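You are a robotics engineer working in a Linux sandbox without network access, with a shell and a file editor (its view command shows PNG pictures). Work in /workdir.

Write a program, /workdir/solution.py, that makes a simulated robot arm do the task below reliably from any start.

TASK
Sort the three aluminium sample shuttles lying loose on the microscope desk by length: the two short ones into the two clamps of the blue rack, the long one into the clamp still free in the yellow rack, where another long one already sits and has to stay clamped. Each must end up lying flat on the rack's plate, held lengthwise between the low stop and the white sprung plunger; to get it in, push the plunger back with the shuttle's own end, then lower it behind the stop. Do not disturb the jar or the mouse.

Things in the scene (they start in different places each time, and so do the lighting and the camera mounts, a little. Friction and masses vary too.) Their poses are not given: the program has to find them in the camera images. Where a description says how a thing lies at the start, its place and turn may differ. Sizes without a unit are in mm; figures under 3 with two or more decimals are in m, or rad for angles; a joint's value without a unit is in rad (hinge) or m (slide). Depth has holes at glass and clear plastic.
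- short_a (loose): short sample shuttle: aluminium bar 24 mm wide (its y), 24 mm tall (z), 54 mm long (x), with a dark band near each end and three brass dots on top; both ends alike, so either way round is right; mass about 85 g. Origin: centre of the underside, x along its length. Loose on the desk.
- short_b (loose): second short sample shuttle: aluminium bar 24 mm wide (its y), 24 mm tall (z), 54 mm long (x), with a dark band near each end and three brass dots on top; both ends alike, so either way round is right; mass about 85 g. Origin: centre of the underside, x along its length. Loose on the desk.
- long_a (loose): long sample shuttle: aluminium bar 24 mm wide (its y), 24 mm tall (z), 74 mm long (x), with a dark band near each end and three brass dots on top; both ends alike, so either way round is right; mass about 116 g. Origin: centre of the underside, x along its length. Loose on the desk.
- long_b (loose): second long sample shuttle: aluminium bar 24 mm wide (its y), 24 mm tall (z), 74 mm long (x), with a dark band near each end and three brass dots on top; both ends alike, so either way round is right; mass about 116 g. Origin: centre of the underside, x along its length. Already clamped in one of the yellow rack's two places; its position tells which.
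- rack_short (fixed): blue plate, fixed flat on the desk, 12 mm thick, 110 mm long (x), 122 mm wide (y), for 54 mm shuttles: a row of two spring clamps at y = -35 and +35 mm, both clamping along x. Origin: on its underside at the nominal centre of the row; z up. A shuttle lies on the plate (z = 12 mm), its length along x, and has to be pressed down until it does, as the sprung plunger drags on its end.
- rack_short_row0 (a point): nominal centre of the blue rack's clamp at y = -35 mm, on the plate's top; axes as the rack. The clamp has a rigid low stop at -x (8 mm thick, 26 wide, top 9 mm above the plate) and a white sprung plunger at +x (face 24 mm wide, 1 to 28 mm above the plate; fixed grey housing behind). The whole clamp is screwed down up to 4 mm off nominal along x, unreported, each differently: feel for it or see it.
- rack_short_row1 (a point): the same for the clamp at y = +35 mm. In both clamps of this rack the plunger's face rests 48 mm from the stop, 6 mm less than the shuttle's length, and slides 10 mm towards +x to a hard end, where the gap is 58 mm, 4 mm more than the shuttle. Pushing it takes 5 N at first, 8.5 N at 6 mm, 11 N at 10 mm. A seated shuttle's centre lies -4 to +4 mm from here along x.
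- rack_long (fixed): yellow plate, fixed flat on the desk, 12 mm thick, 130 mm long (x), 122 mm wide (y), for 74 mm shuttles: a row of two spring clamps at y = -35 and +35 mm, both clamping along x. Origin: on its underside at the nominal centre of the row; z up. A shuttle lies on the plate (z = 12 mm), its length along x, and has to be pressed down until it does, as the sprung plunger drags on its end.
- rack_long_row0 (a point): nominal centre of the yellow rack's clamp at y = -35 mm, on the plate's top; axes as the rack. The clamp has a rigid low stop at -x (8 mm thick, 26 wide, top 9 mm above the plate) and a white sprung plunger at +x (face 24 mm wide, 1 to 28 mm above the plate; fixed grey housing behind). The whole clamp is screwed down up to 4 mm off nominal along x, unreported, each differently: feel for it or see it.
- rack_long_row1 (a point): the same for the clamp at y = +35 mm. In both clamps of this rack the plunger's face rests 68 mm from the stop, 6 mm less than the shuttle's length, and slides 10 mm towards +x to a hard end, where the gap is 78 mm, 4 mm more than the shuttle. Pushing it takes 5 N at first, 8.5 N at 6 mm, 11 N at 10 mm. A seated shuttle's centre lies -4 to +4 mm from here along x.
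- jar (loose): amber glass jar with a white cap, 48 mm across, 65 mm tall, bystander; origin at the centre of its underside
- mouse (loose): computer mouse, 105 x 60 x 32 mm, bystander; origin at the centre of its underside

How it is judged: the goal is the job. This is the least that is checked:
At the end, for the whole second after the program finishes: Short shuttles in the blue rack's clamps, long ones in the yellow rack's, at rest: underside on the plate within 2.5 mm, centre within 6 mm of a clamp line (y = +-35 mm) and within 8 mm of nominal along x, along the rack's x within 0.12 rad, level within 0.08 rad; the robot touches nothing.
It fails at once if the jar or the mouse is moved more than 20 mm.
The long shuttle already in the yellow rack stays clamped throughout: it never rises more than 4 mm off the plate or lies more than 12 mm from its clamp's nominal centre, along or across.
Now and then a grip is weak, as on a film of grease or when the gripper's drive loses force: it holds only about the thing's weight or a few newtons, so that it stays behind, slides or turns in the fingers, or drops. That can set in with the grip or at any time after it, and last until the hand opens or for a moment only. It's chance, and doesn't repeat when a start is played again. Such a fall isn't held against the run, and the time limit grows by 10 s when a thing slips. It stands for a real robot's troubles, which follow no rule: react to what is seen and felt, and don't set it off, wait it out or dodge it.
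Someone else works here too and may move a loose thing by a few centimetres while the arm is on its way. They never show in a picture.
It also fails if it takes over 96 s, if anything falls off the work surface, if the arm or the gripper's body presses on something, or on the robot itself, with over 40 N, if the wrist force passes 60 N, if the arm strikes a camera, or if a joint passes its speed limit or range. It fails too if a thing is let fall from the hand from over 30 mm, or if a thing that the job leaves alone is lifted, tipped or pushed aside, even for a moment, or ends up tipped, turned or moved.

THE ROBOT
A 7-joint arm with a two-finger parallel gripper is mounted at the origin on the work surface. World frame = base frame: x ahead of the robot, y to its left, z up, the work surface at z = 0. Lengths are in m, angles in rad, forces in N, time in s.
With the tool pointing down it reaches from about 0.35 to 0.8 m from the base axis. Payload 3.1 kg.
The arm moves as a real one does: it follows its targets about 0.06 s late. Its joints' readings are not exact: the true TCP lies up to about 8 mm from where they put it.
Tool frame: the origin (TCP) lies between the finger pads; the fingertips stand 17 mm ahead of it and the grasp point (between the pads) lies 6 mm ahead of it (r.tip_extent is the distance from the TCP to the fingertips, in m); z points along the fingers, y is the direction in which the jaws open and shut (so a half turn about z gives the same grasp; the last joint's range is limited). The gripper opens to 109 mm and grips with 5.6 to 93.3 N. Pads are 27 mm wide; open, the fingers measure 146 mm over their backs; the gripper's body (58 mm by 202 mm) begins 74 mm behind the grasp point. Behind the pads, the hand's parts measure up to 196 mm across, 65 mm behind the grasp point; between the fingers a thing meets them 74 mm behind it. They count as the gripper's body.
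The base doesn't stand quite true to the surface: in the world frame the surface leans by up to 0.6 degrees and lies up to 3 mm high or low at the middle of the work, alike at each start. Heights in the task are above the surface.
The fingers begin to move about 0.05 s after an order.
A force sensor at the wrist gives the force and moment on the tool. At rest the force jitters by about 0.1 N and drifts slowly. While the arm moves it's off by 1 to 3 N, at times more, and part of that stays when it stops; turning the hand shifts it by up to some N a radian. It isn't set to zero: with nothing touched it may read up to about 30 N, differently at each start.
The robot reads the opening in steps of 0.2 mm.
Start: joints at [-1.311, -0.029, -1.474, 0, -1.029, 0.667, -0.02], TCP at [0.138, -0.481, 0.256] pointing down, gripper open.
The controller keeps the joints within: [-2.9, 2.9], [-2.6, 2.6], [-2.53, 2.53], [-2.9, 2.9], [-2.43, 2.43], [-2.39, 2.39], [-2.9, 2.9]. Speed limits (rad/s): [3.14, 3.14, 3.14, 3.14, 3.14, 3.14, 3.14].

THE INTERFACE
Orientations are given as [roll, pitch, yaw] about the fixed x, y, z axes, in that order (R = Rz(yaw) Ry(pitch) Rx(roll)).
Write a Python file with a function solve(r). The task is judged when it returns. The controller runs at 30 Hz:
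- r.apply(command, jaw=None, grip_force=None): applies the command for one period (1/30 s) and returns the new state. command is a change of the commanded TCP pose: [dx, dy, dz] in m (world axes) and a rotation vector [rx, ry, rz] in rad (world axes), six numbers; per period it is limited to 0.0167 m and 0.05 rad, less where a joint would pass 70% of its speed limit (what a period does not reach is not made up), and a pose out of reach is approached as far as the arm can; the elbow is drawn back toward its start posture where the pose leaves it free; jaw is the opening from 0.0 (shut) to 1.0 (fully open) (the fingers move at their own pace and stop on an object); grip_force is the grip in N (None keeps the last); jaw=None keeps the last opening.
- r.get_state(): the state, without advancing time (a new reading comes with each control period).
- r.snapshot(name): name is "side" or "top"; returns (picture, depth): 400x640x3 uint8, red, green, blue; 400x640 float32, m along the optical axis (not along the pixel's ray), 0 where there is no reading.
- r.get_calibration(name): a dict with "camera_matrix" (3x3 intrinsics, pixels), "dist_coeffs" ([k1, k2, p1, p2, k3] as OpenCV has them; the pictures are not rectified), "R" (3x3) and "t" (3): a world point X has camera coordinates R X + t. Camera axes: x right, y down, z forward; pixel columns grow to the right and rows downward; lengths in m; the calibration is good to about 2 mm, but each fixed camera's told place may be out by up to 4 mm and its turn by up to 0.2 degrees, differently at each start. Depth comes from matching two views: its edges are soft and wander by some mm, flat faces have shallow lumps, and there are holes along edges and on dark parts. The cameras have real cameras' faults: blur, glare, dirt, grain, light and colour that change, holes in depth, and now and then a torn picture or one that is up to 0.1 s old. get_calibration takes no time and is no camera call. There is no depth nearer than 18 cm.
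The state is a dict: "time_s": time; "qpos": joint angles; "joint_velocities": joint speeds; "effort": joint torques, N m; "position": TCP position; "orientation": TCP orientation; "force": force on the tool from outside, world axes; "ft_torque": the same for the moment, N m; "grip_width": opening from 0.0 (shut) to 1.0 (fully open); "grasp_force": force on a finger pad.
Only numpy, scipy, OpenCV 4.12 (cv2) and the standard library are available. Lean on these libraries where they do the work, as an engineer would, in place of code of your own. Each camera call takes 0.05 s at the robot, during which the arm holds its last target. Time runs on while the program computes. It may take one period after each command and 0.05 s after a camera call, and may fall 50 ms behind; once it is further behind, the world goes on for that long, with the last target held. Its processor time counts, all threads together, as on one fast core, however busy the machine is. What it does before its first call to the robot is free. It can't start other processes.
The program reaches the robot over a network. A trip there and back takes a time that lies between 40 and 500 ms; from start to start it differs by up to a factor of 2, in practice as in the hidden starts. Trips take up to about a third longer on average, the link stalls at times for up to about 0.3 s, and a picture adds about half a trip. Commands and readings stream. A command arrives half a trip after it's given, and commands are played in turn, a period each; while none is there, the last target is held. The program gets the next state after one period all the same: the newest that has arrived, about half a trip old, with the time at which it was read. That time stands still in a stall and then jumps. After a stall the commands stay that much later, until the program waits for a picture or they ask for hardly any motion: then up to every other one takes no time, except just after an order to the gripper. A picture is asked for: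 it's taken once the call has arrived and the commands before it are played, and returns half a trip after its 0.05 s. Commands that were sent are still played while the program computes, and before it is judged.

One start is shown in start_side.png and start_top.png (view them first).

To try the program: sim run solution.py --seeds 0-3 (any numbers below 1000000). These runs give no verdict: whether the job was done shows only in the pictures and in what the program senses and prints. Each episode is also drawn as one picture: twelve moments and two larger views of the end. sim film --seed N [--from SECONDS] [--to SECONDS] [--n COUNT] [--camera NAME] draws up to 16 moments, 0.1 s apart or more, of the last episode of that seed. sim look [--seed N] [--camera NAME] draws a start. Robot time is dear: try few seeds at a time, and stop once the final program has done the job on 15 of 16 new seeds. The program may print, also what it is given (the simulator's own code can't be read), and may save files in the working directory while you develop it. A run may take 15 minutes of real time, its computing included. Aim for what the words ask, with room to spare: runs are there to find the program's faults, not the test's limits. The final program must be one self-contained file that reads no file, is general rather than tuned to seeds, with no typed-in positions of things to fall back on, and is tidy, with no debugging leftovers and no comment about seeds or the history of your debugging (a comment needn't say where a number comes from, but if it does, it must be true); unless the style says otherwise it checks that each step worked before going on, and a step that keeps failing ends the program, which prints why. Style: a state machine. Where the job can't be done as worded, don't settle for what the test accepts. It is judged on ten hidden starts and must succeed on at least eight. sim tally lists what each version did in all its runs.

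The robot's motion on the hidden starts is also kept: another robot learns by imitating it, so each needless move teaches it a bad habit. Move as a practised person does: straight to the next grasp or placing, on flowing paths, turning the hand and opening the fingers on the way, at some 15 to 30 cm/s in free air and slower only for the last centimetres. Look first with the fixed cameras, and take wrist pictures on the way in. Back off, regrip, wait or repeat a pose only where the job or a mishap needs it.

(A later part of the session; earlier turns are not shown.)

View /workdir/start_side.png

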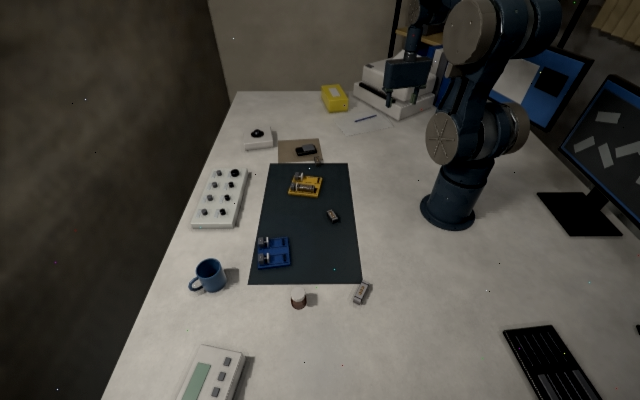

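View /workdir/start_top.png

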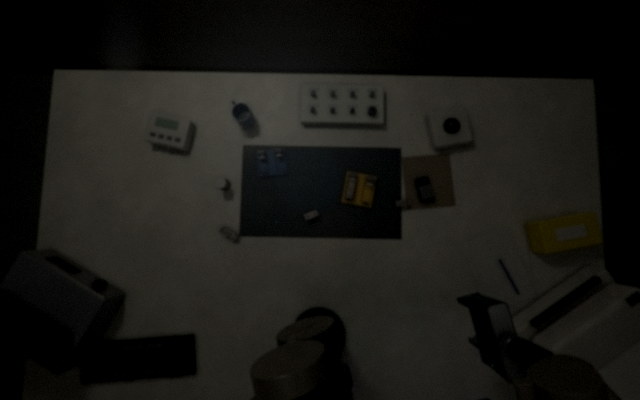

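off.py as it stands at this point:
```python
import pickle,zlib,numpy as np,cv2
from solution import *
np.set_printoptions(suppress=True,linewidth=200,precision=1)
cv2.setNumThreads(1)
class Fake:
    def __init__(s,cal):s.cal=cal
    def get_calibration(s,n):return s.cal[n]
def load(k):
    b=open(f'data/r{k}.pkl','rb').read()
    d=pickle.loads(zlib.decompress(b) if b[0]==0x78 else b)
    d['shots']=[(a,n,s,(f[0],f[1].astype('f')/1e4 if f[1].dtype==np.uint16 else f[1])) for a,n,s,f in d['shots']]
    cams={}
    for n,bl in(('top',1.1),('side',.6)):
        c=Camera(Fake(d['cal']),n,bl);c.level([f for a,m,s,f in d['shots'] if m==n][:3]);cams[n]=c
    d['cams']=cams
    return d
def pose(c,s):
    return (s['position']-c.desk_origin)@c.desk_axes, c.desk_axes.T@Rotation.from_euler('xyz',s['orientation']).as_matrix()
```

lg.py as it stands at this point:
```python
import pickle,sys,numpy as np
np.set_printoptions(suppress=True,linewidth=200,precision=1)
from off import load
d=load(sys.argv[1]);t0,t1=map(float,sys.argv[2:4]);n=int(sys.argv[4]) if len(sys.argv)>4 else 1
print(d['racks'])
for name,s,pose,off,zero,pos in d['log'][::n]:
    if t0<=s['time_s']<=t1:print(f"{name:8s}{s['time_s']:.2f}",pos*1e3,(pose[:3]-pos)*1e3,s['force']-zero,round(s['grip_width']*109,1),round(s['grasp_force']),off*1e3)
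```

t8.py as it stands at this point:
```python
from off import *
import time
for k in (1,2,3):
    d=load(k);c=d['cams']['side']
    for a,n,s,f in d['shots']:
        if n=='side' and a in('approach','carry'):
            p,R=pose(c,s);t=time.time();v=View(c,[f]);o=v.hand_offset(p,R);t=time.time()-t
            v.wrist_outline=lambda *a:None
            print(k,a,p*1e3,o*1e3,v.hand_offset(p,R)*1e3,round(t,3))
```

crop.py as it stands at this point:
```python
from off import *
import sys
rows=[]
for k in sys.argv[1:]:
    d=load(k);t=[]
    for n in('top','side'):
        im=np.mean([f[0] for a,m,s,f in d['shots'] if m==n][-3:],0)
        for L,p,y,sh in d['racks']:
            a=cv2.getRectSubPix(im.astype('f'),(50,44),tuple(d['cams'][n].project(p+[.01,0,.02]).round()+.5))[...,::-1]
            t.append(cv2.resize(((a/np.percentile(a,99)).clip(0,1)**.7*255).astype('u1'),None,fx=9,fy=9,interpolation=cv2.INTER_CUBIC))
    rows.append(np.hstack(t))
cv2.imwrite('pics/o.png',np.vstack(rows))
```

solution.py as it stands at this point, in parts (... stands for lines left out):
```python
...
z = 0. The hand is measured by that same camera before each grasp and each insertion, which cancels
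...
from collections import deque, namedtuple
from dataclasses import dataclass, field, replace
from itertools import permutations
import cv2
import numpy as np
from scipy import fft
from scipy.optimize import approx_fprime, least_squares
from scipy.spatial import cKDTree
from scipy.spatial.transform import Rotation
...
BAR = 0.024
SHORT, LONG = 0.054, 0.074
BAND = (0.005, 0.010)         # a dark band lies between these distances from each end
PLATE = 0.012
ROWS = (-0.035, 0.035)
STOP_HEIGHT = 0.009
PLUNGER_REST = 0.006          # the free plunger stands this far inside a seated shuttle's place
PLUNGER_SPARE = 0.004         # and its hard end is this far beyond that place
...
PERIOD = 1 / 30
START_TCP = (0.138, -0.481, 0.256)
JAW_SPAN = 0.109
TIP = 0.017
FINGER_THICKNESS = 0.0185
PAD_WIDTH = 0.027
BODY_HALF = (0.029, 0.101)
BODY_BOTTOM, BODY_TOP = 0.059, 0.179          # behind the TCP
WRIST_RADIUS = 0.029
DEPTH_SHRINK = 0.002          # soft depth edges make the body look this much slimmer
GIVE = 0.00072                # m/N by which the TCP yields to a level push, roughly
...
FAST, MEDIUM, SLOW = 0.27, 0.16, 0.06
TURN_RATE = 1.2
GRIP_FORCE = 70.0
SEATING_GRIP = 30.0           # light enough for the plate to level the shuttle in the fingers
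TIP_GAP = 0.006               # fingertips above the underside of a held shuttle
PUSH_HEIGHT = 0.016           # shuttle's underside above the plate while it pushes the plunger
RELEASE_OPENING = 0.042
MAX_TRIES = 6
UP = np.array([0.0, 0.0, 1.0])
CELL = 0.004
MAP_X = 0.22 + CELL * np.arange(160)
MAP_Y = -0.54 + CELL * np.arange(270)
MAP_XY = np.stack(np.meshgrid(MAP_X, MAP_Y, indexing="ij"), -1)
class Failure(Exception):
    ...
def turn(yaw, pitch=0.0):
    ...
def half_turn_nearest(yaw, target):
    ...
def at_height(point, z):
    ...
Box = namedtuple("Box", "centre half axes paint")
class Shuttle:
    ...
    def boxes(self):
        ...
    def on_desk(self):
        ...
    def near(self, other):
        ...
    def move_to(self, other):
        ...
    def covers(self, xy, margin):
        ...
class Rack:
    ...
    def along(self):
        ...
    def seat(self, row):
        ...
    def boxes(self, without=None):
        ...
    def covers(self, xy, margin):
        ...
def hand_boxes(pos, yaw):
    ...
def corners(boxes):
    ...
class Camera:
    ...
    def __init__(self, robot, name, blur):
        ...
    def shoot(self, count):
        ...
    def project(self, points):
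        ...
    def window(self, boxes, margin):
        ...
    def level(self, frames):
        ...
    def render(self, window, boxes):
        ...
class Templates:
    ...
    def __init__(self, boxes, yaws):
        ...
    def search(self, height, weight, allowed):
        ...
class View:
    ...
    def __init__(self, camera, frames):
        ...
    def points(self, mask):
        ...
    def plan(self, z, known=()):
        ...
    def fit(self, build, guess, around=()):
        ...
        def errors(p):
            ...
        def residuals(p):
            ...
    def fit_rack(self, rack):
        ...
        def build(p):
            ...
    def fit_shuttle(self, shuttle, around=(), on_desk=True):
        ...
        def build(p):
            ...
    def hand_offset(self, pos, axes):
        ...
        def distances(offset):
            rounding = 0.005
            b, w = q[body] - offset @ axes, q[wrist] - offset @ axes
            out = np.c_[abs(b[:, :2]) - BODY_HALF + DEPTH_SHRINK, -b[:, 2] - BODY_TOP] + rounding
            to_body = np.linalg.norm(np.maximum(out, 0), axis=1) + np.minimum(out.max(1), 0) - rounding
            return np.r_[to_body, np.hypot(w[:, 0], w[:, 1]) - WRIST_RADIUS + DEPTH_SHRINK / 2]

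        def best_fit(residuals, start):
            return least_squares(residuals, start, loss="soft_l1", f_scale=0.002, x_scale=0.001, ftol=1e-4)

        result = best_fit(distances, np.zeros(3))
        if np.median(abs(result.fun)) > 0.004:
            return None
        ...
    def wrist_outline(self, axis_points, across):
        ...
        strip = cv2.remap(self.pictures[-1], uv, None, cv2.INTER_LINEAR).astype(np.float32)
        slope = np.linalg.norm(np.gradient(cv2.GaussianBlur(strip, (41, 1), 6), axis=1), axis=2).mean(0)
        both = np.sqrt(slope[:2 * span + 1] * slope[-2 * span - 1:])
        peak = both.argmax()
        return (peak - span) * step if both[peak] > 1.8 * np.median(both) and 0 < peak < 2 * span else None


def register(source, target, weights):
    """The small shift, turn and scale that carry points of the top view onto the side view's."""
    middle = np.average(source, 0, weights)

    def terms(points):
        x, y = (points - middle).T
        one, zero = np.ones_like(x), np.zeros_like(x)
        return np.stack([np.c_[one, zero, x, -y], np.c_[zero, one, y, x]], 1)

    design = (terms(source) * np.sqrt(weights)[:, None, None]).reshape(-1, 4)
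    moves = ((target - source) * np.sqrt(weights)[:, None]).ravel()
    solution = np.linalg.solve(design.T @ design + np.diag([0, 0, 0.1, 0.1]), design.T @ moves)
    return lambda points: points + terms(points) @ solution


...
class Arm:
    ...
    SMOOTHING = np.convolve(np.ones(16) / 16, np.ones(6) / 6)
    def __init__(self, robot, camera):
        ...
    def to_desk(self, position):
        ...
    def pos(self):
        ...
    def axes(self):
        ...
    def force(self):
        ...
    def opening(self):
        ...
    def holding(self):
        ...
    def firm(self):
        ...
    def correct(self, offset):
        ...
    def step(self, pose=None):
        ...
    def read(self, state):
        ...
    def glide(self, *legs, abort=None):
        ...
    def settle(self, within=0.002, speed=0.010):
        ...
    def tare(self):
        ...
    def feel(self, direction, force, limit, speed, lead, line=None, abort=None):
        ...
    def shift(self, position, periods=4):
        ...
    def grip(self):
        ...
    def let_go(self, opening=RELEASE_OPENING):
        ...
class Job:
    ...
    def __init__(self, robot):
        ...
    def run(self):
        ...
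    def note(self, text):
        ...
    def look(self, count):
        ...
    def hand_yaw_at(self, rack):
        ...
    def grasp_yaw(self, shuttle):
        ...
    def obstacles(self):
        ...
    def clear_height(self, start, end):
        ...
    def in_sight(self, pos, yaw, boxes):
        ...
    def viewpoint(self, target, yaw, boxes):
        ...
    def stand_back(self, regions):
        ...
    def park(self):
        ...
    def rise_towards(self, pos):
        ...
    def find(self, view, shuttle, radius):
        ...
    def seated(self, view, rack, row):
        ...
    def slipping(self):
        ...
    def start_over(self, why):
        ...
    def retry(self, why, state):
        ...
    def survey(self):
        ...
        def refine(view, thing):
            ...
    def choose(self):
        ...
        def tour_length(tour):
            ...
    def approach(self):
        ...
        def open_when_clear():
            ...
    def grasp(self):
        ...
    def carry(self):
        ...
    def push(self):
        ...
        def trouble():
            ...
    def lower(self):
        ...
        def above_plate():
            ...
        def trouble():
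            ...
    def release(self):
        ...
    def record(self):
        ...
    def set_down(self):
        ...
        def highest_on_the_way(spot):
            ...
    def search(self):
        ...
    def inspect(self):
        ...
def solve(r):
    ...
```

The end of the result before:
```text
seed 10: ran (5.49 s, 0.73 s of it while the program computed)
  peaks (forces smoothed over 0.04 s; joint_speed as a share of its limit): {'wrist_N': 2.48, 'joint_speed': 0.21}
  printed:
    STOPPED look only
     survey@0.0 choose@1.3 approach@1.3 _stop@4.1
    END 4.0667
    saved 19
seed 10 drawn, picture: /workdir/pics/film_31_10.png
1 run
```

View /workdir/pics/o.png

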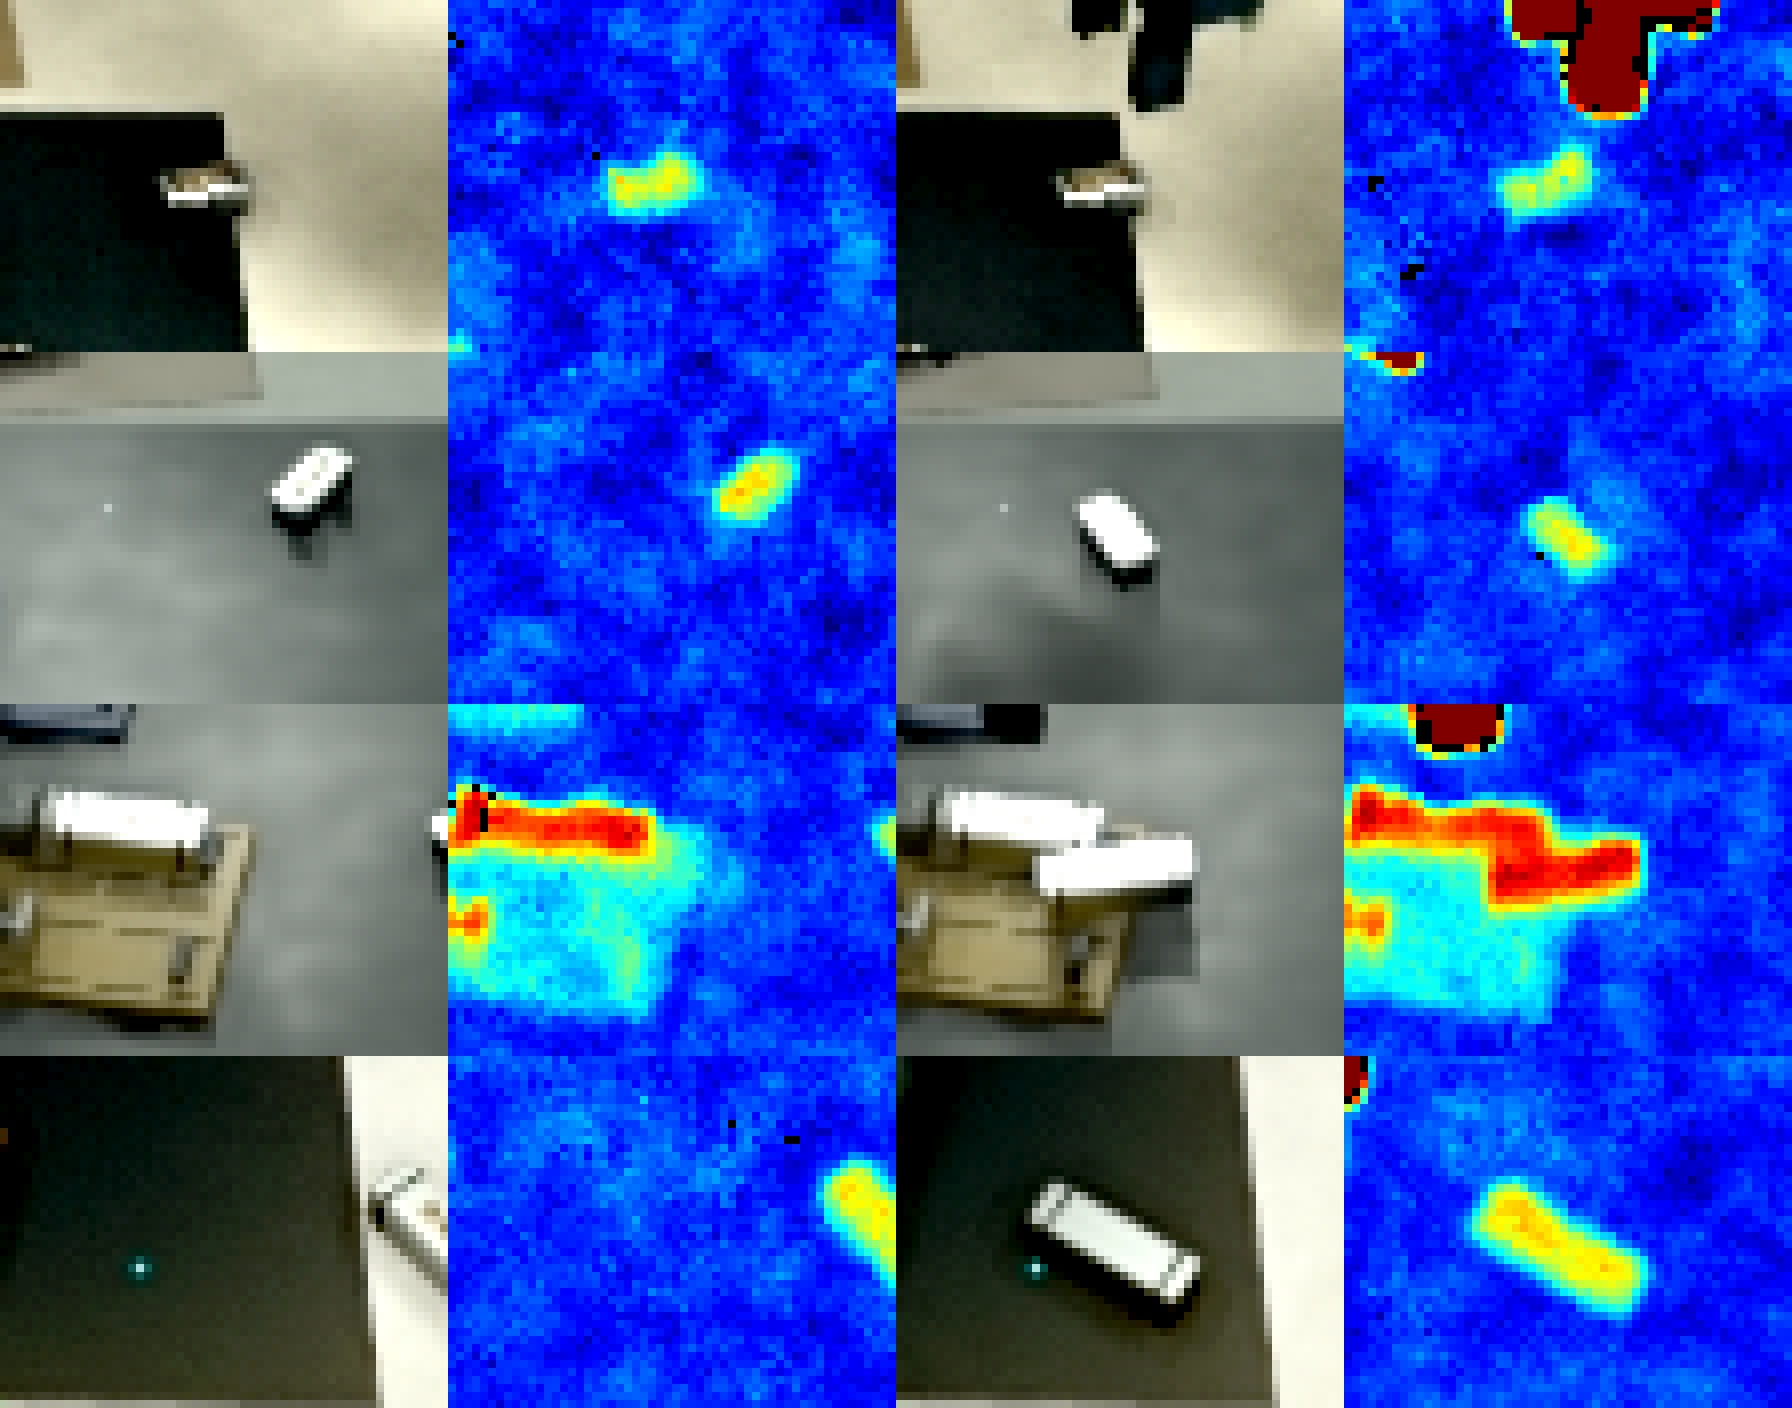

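```bash
cd /workdir; cat > bench.py <<'E'
from off import *
import glob,solution
from multiprocessing import Pool
class Rob:
    def __init__(s,cal,fr):s.cal=cal;s.fr={k:list(v) for k,v in fr.items()}
    def get_calibration(s,n):return s.cal[n]
    def snapshot(s,n):s.fr[n].append(s.fr[n].pop(0));return s.fr[n][-1]
    def get_state(s):return dict(time_s=0,orientation=[3.14,0,1.85],force=np.zeros(3),position=np.zeros(3))
def job(name):
    if name[0]=='c':
        d=pickle.load(open(f'data/{name}.pkl','rb'));cal={n:d[n+'_cal'] for n in('top','side')};fr={n:d[n][:3] for n in cal}
    else:
        d=load(name[1:]);cal=d['cal'];fr={n:[f for a,m,s,f in d['shots'] if m==n][:3] for n in cal}
    J=Job(Rob(cal,fr));J.survey();return J,fr,d
names=[f'c{k}' for k in range(10)]+['r17','r18','r16','r19']
def one(name):
    J,fr,d=job(name);out=[]
    for s in J.loose:
        for sel in(fr['side'],fr['side'][:1],fr['side'][1:2],fr['side'][2:]):
            f=J.find(View(J.side,sel),s,.08)
            out.append([len(sel)]+([99,99,99,0] if f is None else [*((f.pos-s.pos)@turn(s.yaw))[:2]*1e3,(half_turn_nearest(f.yaw,s.yaw)-s.yaw)*57,f.on_desk]))
    return out
if __name__=='__main__':
    R=np.vstack(Pool(4).map(one,names))
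    for n in(3,1):
        r=R[R[:,0]==n][:,1:];print(n,len(r),'median',np.median(abs(r),0),'p90',np.percentile(abs(r),90,axis=0));print(r[(abs(r[:,:3])>[5,5,10]).any(1)|(r[:,3]==0)])
E
OMP_NUM_THREADS=1 python3 bench.py
cat > t10.py <<'E'
from bench import *
tiles=[]
def strip(v,s):
    g=np.stack(np.meshgrid(np.arange(-.044,.0441,.001),np.arange(-.022,.0221,.001)),-1)
    P=s.pos+np.dstack([g,np.full(g.shape[:2],BAR)])@turn(s.yaw).T
    a=cv2.remap(np.mean(v.pictures,0).astype('f'),v.camera.project(P).astype('f'),None,cv2.INTER_CUBIC)
    return a
def show(a):
    b=a/a[14:30,24:64].mean((0,1))*150;y=(128+(b[...,0]-b[...,2])*5)
    return cv2.resize(np.vstack([(a[...,::-1]/max(a[14:30,24:64].max(),1)*240).clip(0,255),np.dstack([y]*3).clip(0,255)]).astype('u1'),None,fx=1.7,fy=1.7)
def one(name):
    J,fr,d=job(name);r=[]
    for c in(J.top,J.side):
        v=View(c,fr[c.name])
        for s in J.loose:r.append(show(strip(v,v.fit_shuttle(s)[0])))
    return np.hstack(r)
T=Pool(4).map(one,names)
cv2.imwrite('pics/o.png',np.hstack([np.vstack(T[:7]),np.vstack(T[7:])]))
E
OMP_NUM_THREADS=1 python3 t10.py
```

View /workdir/pics/o.png

```text
3 42 median [0.6 0.5 1.1 1. ] p90 [2.1 1.3 3.9 1. ]
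[[ -1.8   0.6 -12.7   1. ]]
1 126 median [0.6 0.5 1.3 1. ] p90 [2.  1.4 4.4 1. ]
[[ -1.8  -0.1 -12.9   1. ]]
```

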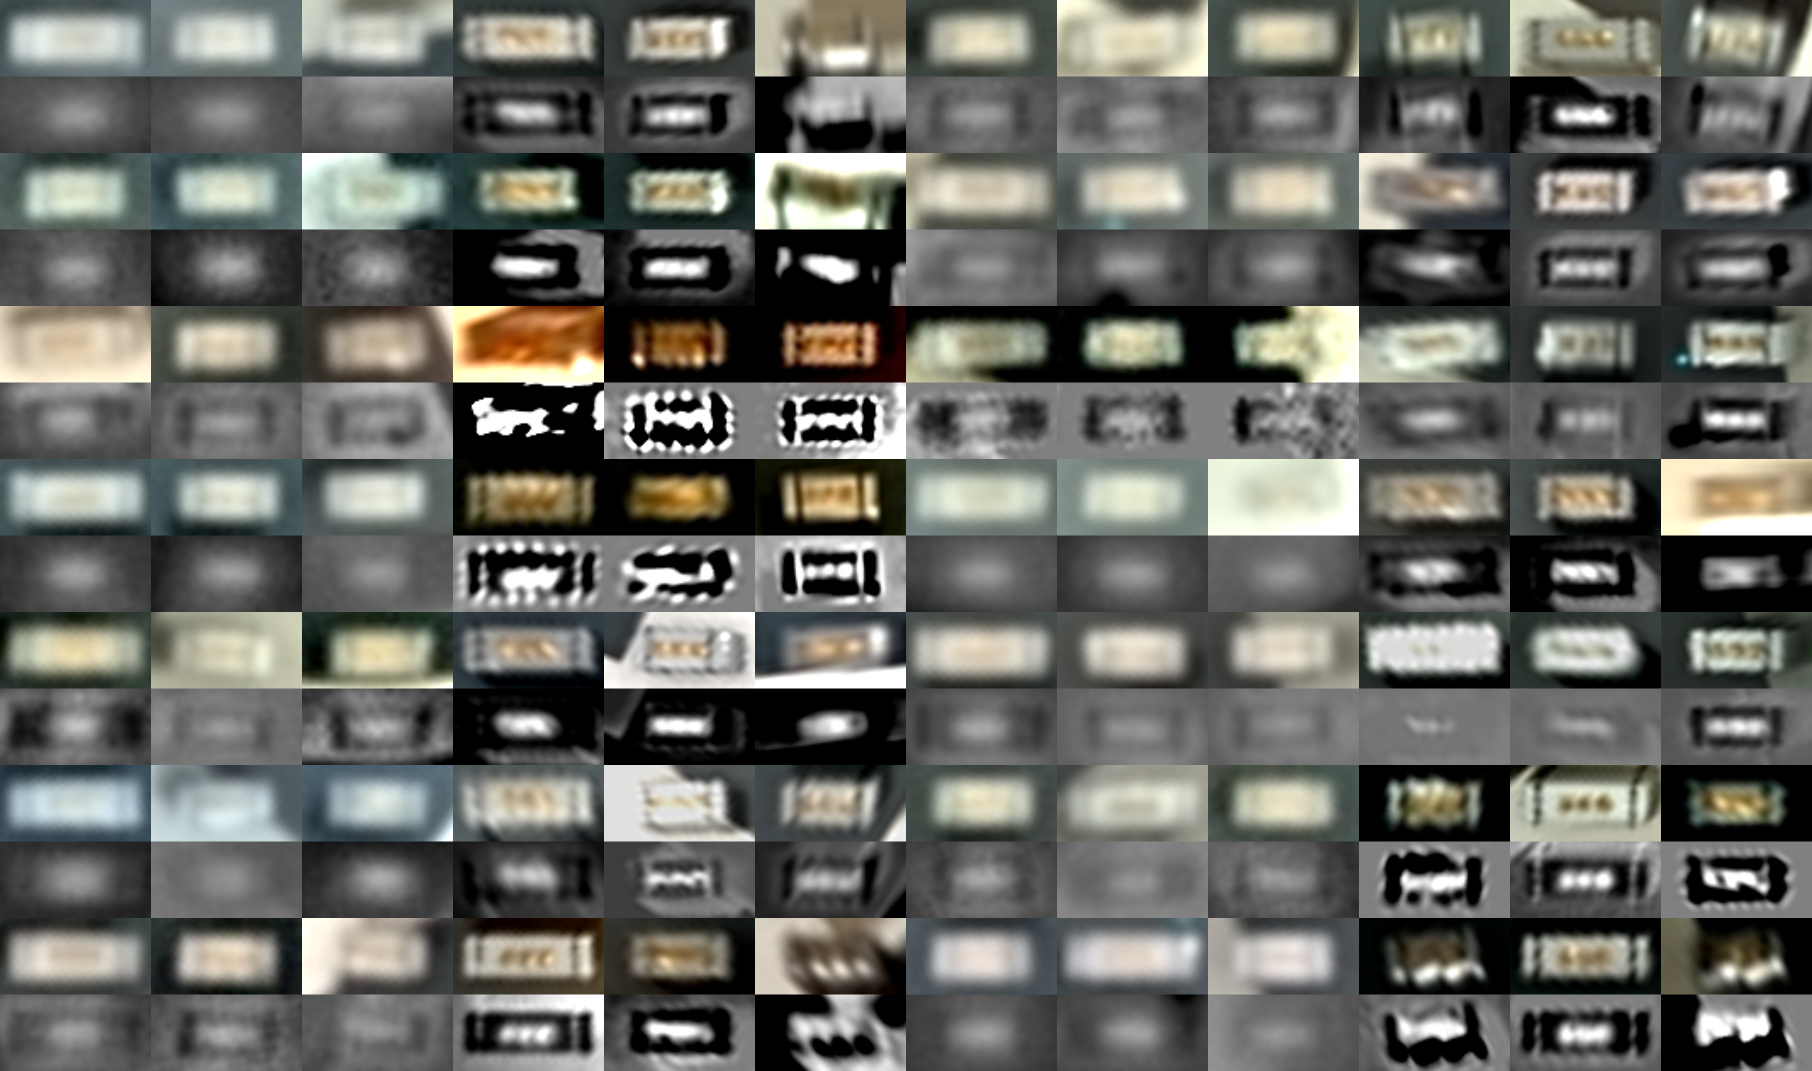

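```bash
cd /workdir; python3 lg.py 16 45.5 52.6 4; python3 lg.py 18 12.5 17.9 4
```

```text
[(0.074, array([0.6, 0.2, 0. ]), np.float64(6.077155694656485), (np.float64(-0.0038795291830221795), np.float64(0.0018981165831611357))), (0.054, array([ 0.7, -0.1,  0. ]), np.float64(-0.07445085019182911), (np.float64(0.001379849172338473), np.float64(-0.0012904753268462115)))]
grasp   46.08 [558.1 286.  138. ] [-0.4 -0.4  0.1] [0.2 0.1 0. ] 42.1 0 [-2.6  0.3 -3.9]
grasp   46.22 [558.4 286.1 137.9] [-4.2 -1.2 -1.9] [0.4 0.1 0.3] 50.9 0 [-2.6  0.3 -3.9]
grasp   46.35 [555.5 285.4 135. ] [-9.2 -2.  -3.9] [0.4 0.1 0.3] 55.7 0 [-2.6  0.3 -3.9]
grasp   46.49 [549.  284.2 131.4] [-15.3  -3.1  -8.1] [0.8 0.1 1.2] 56.1 0 [-2.6  0.3 -3.9]
grasp   46.62 [538.3 282.4 125.5] [-21.2  -4.4 -12.4] [ 0.4  1.1 -0.1] 56.1 0 [-2.6  0.3 -3.9]
grasp   46.74 [523.8 279.6 116.8] [-24.9  -5.  -14.9] [0.2 0.3 0.3] 56.1 0 [-2.6  0.3 -3.9]
grasp   46.89 [503.2 275.8 104.6] [-22.4  -4.6 -14.1] [ 0.4 -0.2  0.2] 56.1 0 [-2.6  0.3 -3.9]
grasp   47.02 [486.3 272.8  94.3] [-21.2  -4.5 -16.2] [-0.2 -0.5  0.4] 56.1 0 [-2.6  0.3 -3.9]
grasp   47.15 [469.8 269.9  83. ] [-16.   -3.7 -17.1] [-0.5 -0.4  0.6] 56.1 0 [-2.6  0.3 -3.9]
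grasp   47.28 [456.8 267.5  70.5] [ -9.9  -2.6 -16.2] [-0.4  0.3  0.5] 56.1 0 [-2.6  0.3 -3.9]
grasp   47.42 [447.7 265.5  57.7] [ -3.3  -1.1 -13.9] [-0.7  0.3  0.4] 56.1 0 [-2.6  0.3 -3.9]
grasp   47.56 [445.4 265.2  47.1] [ -1.1  -0.9 -11.7] [-0.3  0.7  0.6] 56.1 0 [-2.6  0.3 -3.9]
grasp   47.68 [444.7 264.9  37.5] [-0.5 -0.6 -8.1] [-0.1 -0.1  0.2] 56.1 0 [-2.6  0.3 -3.9]
grasp   47.82 [444.3 264.8  30.2] [-0.1 -0.4 -4.8] [-0.3 -0.3 -0. ] 56.1 0 [-2.6  0.3 -3.9]
grasp   47.96 [444.4 265.   25.6] [-0.2 -0.7 -2.2] [0.1 0.3 0.2] 56.1 0 [-2.6  0.3 -3.9]
grasp   48.09 [444.3 265.   23.2] [-0.1 -0.6 -0.2] [ 0.1 -0.1  0.4] 56.1 0 [-2.6  0.3 -3.9]
grasp   48.22 [444.3 265.   22.7] [-0.1 -0.6  0.3] [-0.1  0.2  0.2] 56.1 0 [-2.6  0.3 -3.9]
grasp   48.36 [444.5 265.1  22.7] [-0.3 -0.7  0.3] [-0.   0.1  0.3] 42.1 0 [-2.6  0.3 -3.9]
grasp   48.49 [444.4 265.   22.7] [-0.2 -0.7  0.3] [-0.3 -0.1  2.4] 23.5 70 [-2.6  0.3 -3.9]
carry   48.62 [444.5 265.1  22.7] [-0.3 -0.7  0.9] [-0.1 -0.2  1.6] 23.5 70 [-2.6  0.3 -3.9]
carry   48.76 [444.5 265.1  22.7] [-0.3 -0.7  5.1] [-0.2 -0.1  1.8] 23.5 70 [-2.6  0.3 -3.9]
carry   48.89 [443.3 264.4  23.4] [ 1.  -0.  14.1] [-0.2  0.5 -2.1] 23.5 70 [-2.6  0.3 -3.9]
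carry   49.02 [442.4 263.8  32.1] [ 3.6  0.9 19.5] [-0.   0.6 -2. ] 23.5 70 [-2.6  0.3 -3.9]
carry   49.14 [444.7 265.   45.7] [10.1  1.3 20.5] [-0.6  0.3 -0.7] 23.5 70 [-2.6  0.3 -3.9]
carry   49.28 [451.4 266.7  63.3] [20.8  2.7 14. ] [-1.2  0.1 -1.1] 23.5 70 [-2.6  0.3 -3.9]
carry   49.42 [466.8 269.5  77.4] [31.6  4.6  5.4] [-0.5 -0.2 -0.2] 23.5 70 [-2.6  0.3 -3.9]
carry   49.55 [490.  273.5  84.4] [39.8  6.1 -0.9] [-0.2  0.5 -0.8] 23.5 70 [-2.6  0.3 -3.9]
carry   49.68 [521.1 278.8  85.5] [36.   5.3 -4.4] [ 0.2  1.  -0.7] 23.5 70 [-2.6  0.3 -3.9]
carry   49.81 [548.9 283.   82.1] [27.5  3.7 -5.8] [ 0.7  1.  -0.4] 23.5 70 [-2.6  0.3 -3.9]
carry   49.96 [572.7 286.3  76.1] [15.2  1.5 -6.6] [ 1.3  0.4 -1. ] 23.5 70 [-2.6  0.3 -3.9]
carry   50.08 [585.5 287.7  69.9] [ 6.9 -0.1 -7.2] [ 1.2  0.8 -1.1] 23.5 70 [-2.6  0.3 -3.9]
carry   50.23 [590.9 287.5  62.2] [ 3.5 -0.4 -4.3] [ 0.2  0.3 -1.4] 23.5 70 [-2.6  0.3 -3.9]
carry   50.32 [591.7 287.1  58.9] [ 3.6 -0.2 -3.4] [ 0.1  0.1 -1. ] 23.5 70 [-2.6  0.3 -3.9]
carry   50.49 [594.4 287.3  55.7] [ 1.1 -0.5 -0.7] [ 0.4 -0.  -1.6] 23.5 70 [-2.6  0.3 -3.9]
push    51.43 [584.8 287.8  55.1] [-0.1 -0.7 -0.1] [0.1 0.1 0.2] 23.5 70 [-13.8   0.5  -3.6]
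push    51.56 [584.6 287.6  54.9] [ 3.8 -0.8 -1.1] [-0.5 -0.  -0. ] 23.5 70 [-13.8   0.5  -3.6]
push    51.70 [587.8 287.6  53.6] [ 5.3 -1.4 -1. ] [-0.1  0.2  0.2] 23.5 70 [-13.8   0.5  -3.6]
push    51.83 [592.6 286.6  51.6] [ 5.1 -1.   0.4] [ 0.1 -0.3  0. ] 23.5 70 [-13.8   0.5  -3.6]
push    51.95 [595.9 285.8  50.8] [ 6.4 -0.9  1.2] [-0.2 -0.2 -0.2] 23.5 70 [-13.8   0.5  -3.6]
push    52.08 [597.9 285.1  50.8] [ 9.  -0.9  1.2] [-5.7  1.4  1. ] 23.5 70 [-13.8   0.5  -3.6]
push    52.23 [601.8 284.3  50.4] [ 9.7 -0.6  1.7] [-7.4  1.7  1.9] 23.5 70 [-13.8   0.5  -3.6]
push    52.37 [605.3 283.5  50. ] [11.  -0.3  2.3] [-9.4  2.3  1.4] 23.5 70 [-13.8   0.5  -3.6]
push    52.50 [607.7 282.8  49.8] [13.2 -0.2  2.9] [-13.5   4.2   2.6] 23.5 70 [-13.8   0.5  -3.6]
[(0.074, array([0.7, 0.1, 0. ]), np.float64(6.1268261312085945), (np.float64(0.0034712147779764864), np.float64(0.003249300117827011))), (0.054, array([ 0.7, -0.1,  0. ]), np.float64(6.156913600547606), (np.float64(0.0008231079356808432), np.float64(-0.0030464133681533984)))]
grasp   12.50 [ 530.4 -189.2   47.8] [ -1.   -0.1 -10.6] [-0.3  0.6 -0.4] 56.1 0 [ 2.1 10.5 -0.7]
grasp   12.63 [ 530.7 -189.    40.4] [-1.3 -0.2 -9.6] [0.2 0.1 0.3] 56.1 0 [ 2.1 10.5 -0.7]
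grasp   12.78 [ 529.8 -188.6   31.7] [-0.5 -0.7 -5.5] [-0.3  0.1 -0.1] 56.1 0 [ 2.1 10.5 -0.7]
grasp   12.88 [ 529.4 -188.4   27.3] [-0.  -0.9 -3.5] [-0.1  0.4  0.2] 56.1 0 [ 2.1 10.5 -0.7]
grasp   13.02 [ 529.6 -188.7   24. ] [-0.2 -0.6 -1. ] [ 0.3 -0.  -0.3] 56.1 0 [ 2.1 10.5 -0.7]
grasp   13.18 [ 530.5 -189.    23.6] [-1.1 -0.3 -0.6] [ 0.6 -0.   0.2] 56.1 0 [ 2.1 10.5 -0.7]
grasp   13.31 [ 529.5 -188.7   22.5] [-0.1 -0.6  0.5] [-0.4  0.2 -0.2] 47.8 0 [ 2.1 10.5 -0.7]
grasp   13.44 [ 529.9 -188.8   22.7] [-0.5 -0.4  0.3] [-0.  -0.1  2.2] 23.5 70 [ 2.1 10.5 -0.7]
carry   13.57 [ 529.8 -188.9   22.7] [-0.4 -0.4  0.5] [-0.3 -0.1  0.9] 23.5 70 [ 2.1 10.5 -0.7]
carry   13.71 [ 529.8 -188.9   22.7] [-0.4 -0.4  3.3] [-0.4 -0.   1.4] 23.5 70 [ 2.1 10.5 -0.7]
carry   13.84 [ 529.4 -188.7   22.8] [-0.  -0.6 10.9] [ 0.6 -0.3 -1.1] 23.5 70 [ 2.1 10.5 -0.7]
carry   13.97 [ 527.1 -187.9   28.3] [ 2.5 -1.3 18. ] [-0.2  0.4 -2.2] 23.5 70 [ 2.1 10.5 -0.7]
carry   14.10 [ 529.3 -188.9   41.2] [ 3.6  0.9 20.1] [ 0.7  0.5 -0.5] 23.5 70 [ 2.1 10.5 -0.7]
carry   14.23 [ 531.2 -189.1   57.3] [10.7  4.4 16.6] [ 0.2 -0.4 -0.9] 23.5 70 [ 2.1 10.5 -0.7]
carry   14.37 [ 539.4 -186.7   72.2] [17.7  7.3  9.3] [-0.7 -1.1 -0.8] 23.5 70 [ 2.1 10.5 -0.7]
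carry   14.51 [ 553.7 -181.4   83.1] [24.3  9.5  1.2] [-1.2  0.4 -0.1] 23.5 70 [ 2.1 10.5 -0.7]
carry   14.64 [ 572.9 -174.2   86.4] [29.  10.8 -1.8] [-0.7  0.5 -0.3] 23.5 70 [ 2.1 10.5 -0.7]
carry   14.75 [ 591.8 -167.    86. ] [34.1 12.2 -1.6] [-0.1  0.4 -1. ] 23.5 70 [ 2.1 10.5 -0.7]
carry   14.90 [ 618.4 -156.7   84.6] [29.   9.3 -1.5] [-0.8  0.3 -0.3] 23.5 70 [ 2.1 10.5 -0.7]
carry   15.04 [ 642.7 -148.2   83.5] [21.3  5.9 -4. ] [ 0.2 -0.3 -0.9] 23.5 70 [ 2.1 10.5 -0.7]
carry   15.17 [ 659.6 -142.5   80.2] [15.9  3.2 -6.8] [-0.5  0.9 -0.9] 23.5 70 [ 2.1 10.5 -0.7]
carry   15.31 [ 673.  -138.7   73.9] [ 8.7  0.2 -7.8] [ 1.   0.2 -0.9] 23.5 70 [ 2.1 10.5 -0.7]
carry   15.44 [ 680.2 -137.5   66.3] [ 4.2 -1.2 -6.1] [ 0.7  0.6 -1.2] 23.5 70 [ 2.1 10.5 -0.7]
carry   15.57 [ 682.7 -138.    59.7] [ 3.2 -0.9 -3.3] [-0.   0.  -1.4] 23.5 70 [ 2.1 10.5 -0.7]
carry   15.71 [ 684.6 -138.3   56.3] [ 1.7 -0.6 -1.2] [ 0.  -0.2 -0.9] 23.5 70 [ 2.1 10.5 -0.7]
carry   15.83 [ 685.6 -138.5   54.8] [ 0.8 -0.4  0.2] [-0.3 -0.2 -1. ] 23.5 70 [ 2.1 10.5 -0.7]
push    16.36 [ 685.4 -140.8   55. ] [ 1.6 -0.2 -0.7] [0.1 0.1 0.1] 23.5 70 [ 0.9  8.1 -0.4]
push    16.49 [ 686.7 -140.9   54.7] [ 4.9 -0.1 -1.6] [0.3 0.  0.2] 23.5 70 [ 0.9  8.1 -0.4]
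push    16.62 [ 690.8 -140.7   53.4] [ 5.6 -0.4 -1.4] [0.3 0.3 0.3] 23.5 70 [ 0.9  8.1 -0.4]
push    16.77 [ 695.3 -140.5   51. ] [ 5.7 -1.   0.6] [-0.   0.2  0. ] 23.5 70 [ 0.9  8.1 -0.4]
push    16.90 [ 699.5 -140.7   50.5] [ 6.2 -1.2  1.2] [-1.9 -0.   1.3] 23.5 70 [ 0.9  8.1 -0.4]
push    17.03 [ 701.  -140.7   49.8] [ 9.3 -1.8  2.2] [-5.7  0.6  0.7] 23.5 70 [ 0.9  8.1 -0.4]
push    17.16 [ 704.3 -141.1   49.8] [10.6 -2.   2.6] [-7.6  0.7  1. ] 23.5 70 [ 0.9  8.1 -0.4]
push    17.30 [ 710.3 -141.9   49.9] [ 9.2 -1.8  2.9] [-3.4  0.8 -1.1] 23.5 70 [ 0.9  8.1 -0.4]
push    17.43 [ 713.6 -142.4   50.2] [10.6 -1.9  2.8] [-7.7  0.8  1.4] 23.5 70 [ 0.9  8.1 -0.4]
push    17.57 [ 716.9 -142.8   50.2] [11.9 -2.1  3. ] [-9.1  1.1  1.6] 23.5 70 [ 0.9  8.1 -0.4]
push    17.70 [ 719.4 -143.    49.9] [13.5 -2.5  3.6] [-12.7   1.2   2.3] 23.5 70 [ 0.9  8.1 -0.4]
set_down17.83 [ 719.6 -142.7   48.8] [13.8 -2.9  4.9] [-18.    2.1   3.2] 23.5 70 [ 0.9  8.1 -0.4]
```

```bash
cd /workdir; cat > t8.py <<'E'
from off import *
import sys
T=[]
for k in sys.argv[1:]:
    d=load(k);c=d['cams']['side'];O=[]
    for a,n,s,f in d['shots']:
        if n=='side' and a in('approach','carry','search'):
            p,R=pose(c,s);v=View(c,[f]);o=v.hand_offset(p,R)
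            v.wrist_outline=lambda *a:None
            o2=v.hand_offset(p,R)
            if o is None:print(k,a,'NONE',s['time_s']);continue
            O.append((o,o2,s['time_s'],p,f))
    x=np.array([o[0] for o in O]);x2=np.array([o[1] for o in O]);m=np.median(x,0)
    print(k,len(O),'sd',x.std(0)*1e3,x2.std(0)*1e3,'no outline',sum((o[0]==o[1]).all() for o in O))
    for o in O:
        if abs(o[0]-m)[0]>.0035:
            print('   ',round(o[2],1),o[3]*1e3,o[0]*1e3,o[1]*1e3,m*1e3)
            a=cv2.getRectSubPix(o[4][0],(60,90),tuple(c.project(o[3]+UP*.2)));T.append(cv2.resize(((a[...,::-1]/255)**.6*255).astype('u1'),None,fx=4,fy=4))
if T:cv2.imwrite('pics/o.png',np.hstack(T[:8]))
E
python3 t8.py 10 11 12 13 14 15 16 17 18
```

View /workdir/pics/o.png

```text
10 11 sd [1.1 0.8 0.9] [1.4 0.7 0.9] no outline 0
11 13 sd [0.8 1.5 1. ] [1.6 1.4 1. ] no outline 0
12 13 sd [0.6 0.6 0.6] [0.7 0.6 0.6] no outline 0
13 13 sd [1.1 1.2 0.8] [1.  1.1 0.8] no outline 0
14 11 sd [1.1 0.4 0.6] [1.9 0.6 0.6] no outline 0
15 11 sd [0.4 0.8 0.8] [0.9 0.8 0.8] no outline 0
16 25 sd [3.7 1.  1. ] [1.5 1.  1. ] no outline 1
    50.9 [598.2 287.1  58.4] [-13.8   1.1  -3.4] [-4.3  0.4 -3.3] [-2.7  1.3 -3.8]
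    51.2 [598.5 287.3  58.6] [-13.9   0.6  -3.8] [-4.8  0.5 -3.8] [-2.7  1.3 -3.8]
    51.4 [598.5 287.3  58.6] [-14.    0.3  -4.4] [-5.1  0.  -4.4] [-2.7  1.3 -3.8]
17 29 sd [0.9 0.8 0.9] [1.1 0.5 0.9] no outline 0
18 39 sd [1.1 1.2 0.7] [1.3 1.1 0.7] no outline 0
```

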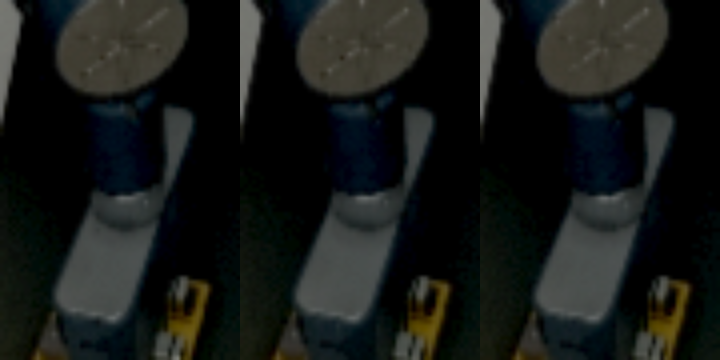

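```bash
cd /workdir; python3 - <<'E'
s=open('solution.py').read()
def rep(a,b):
    global s
    assert a in s,a
    s=s.replace(a,b)
def between(a,b,new):
    global s
    i=s.index(a);j=s.index(b,i);s=s[:i]+new+s[j:]
between("        def best_fit(","def register",'''        result = least_squares(distances, np.zeros(3), loss="soft_l1", f_scale=0.002, x_scale=0.001, ftol=1e-4)
        return result.x if np.median(abs(result.fun)) < 0.004 else None

    def brass(self, shuttle):
        """How much redder the middle of a shuttle's upper face is than the rest of it: the three dots."""
        x, y = np.meshgrid(np.linspace(-1, 1, 31) * (shuttle.length / 2 - 0.003), np.linspace(-0.010, 0.010, 11))
        face = shuttle.pos + np.dstack([x, y, np.full_like(x, BAR)]) @ turn(shuttle.yaw).T
        uv = self.camera.project(face).astype(np.float32)
        red, _, blue = np.mean([cv2.remap(p, uv, None, cv2.INTER_LINEAR) for p in self.pictures], 0).reshape(-1, 3).T
        dots = np.exp(-(x / 0.014) ** 4 - (y / 0.006) ** 2).ravel()
        design = np.c_[dots, red + blue, np.ones(x.size), x.ravel(), y.ravel()]
        return np.linalg.lstsq(design, red - blue, rcond=None)[0][0] / (np.mean(red + blue) / 2 + 10)


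''')
open('solution.py','w').write(s)
E
cat > t11.py <<'E'
from bench import *
def one(name):
    J,fr,d=job(name);r=[]
    for c in(J.top,J.side):
        v=View(c,fr[c.name]);r.append([v.brass(v.fit_shuttle(s)[0])*100 for s in J.loose])
    out=f'{name} {np.array(r).ravel()}'
    if name in('r16','r17','r18'):
        import itertools
        for a,g in itertools.groupby(d['shots'],key=lambda q:q[:2]):
            g=list(g);v=View(getattr(J,a[1]),[q[3] for q in g])
            if a[0]=='search':
                t=g[0][2]['time_s'];gp=[l for l in d['log'] if l[1]['time_s']>t and l[0]=='grasp' and l[1]['grasp_force']>20][0]
                for L in(SHORT,LONG):
                    s,e=v.fit_shuttle(Shuttle(L,at_height(gp[5],0),gp[2][3]));out+=f'\n    search {t:.0f} {L} err {e*1e3:.1f} {v.brass(s)*100:.1f}'
            if a[0]=='park':
                out+=f'\n  final {a[1]}'
                for q in J.racks.values():
                    for row in(0,1):
                        s=v.fit(lambda p:Shuttle(q.length,at_height(p,PLATE),q.yaw),q.seat(row)[:2],replace(q,taken={0:0,1:0}).boxes(without=row))[0]
                        out+=f' {v.brass(Shuttle(q.length,at_height(s,PLATE),q.yaw))*100:.1f}'
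    return out
print('\n'.join(Pool(4).map(one,names)))
E
OMP_NUM_THREADS=1 python3 t11.py; python3 crop.py 16 17 18
```

View /workdir/pics/o.png

```text
c0 [ 8.6  4.6  4.8 23.7 23.1 10.4]
c1 [ 7.2  8.6 13.2 40.9 30.8 22.9]
c2 [ 8.9  8.2  7.1 19.9 53.1 41.3]
c3 [11.5  6.5  5.4 34.1 45.3 29.6]
c4 [18.7  5.7 11.7 35.7 31.8 33.3]
c5 [10.   3.6  4.6 20.1 12.2 18.7]
c6 [10.7 10.5  6.5 20.5 30.1  7.7]
c7 [ 6.1  9.1  7.4 21.6 29.5 14.8]
c8 [ 7.   8.3  8.5 20.  17.4 18.6]
c9 [12.  11.   9.8 15.7 11.6 21.3]
r17 [ 9.   4.9  5.6 25.7 35.4 14.9]
    search 10 0.054 err 2.7 19.1
    search 10 0.074 err 3.3 21.6
    search 28 0.054 err 2.5 31.2
    search 28 0.074 err 4.1 36.0
    search 57 0.054 err 6.1 -11.3
    search 57 0.074 err 6.9 -8.6
  final top 4.6 2.4 7.4 5.8
  final side 18.4 23.1 38.6 41.9
r18 [12.4  5.5  4.3  3.4  6.1 18.7]
    search 10 0.054 err 3.0 0.0
    search 10 0.074 err 4.0 0.0
    search 24 0.054 err 4.0 0.2
    search 24 0.074 err 4.8 0.1
    search 43 0.054 err 9.7 2.4
    search 43 0.074 err 8.8 3.9
    search 80 0.054 err 2.4 0.1
    search 80 0.074 err 3.8 0.2
  final top 5.2 5.3 0.2 0.3
  final side 0.1 2.3 -0.1 0.1
r16 [ 8.   5.5  5.  33.7 18.8 45.7]
    search 10 0.054 err 6.8 5.6
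    search 10 0.074 err 7.4 4.5
    search 29 0.054 err 4.8 35.7
    search 29 0.074 err 6.0 47.0
    search 45 0.054 err 5.6 -0.2
    search 45 0.074 err 2.5 -0.8
  final top 5.2 0.7 -0.4 11.2
  final side 31.0 -9.9 3.4 38.0
r19 [ 5.1 13.1  4.2 22.9 30.9 25.2]
```

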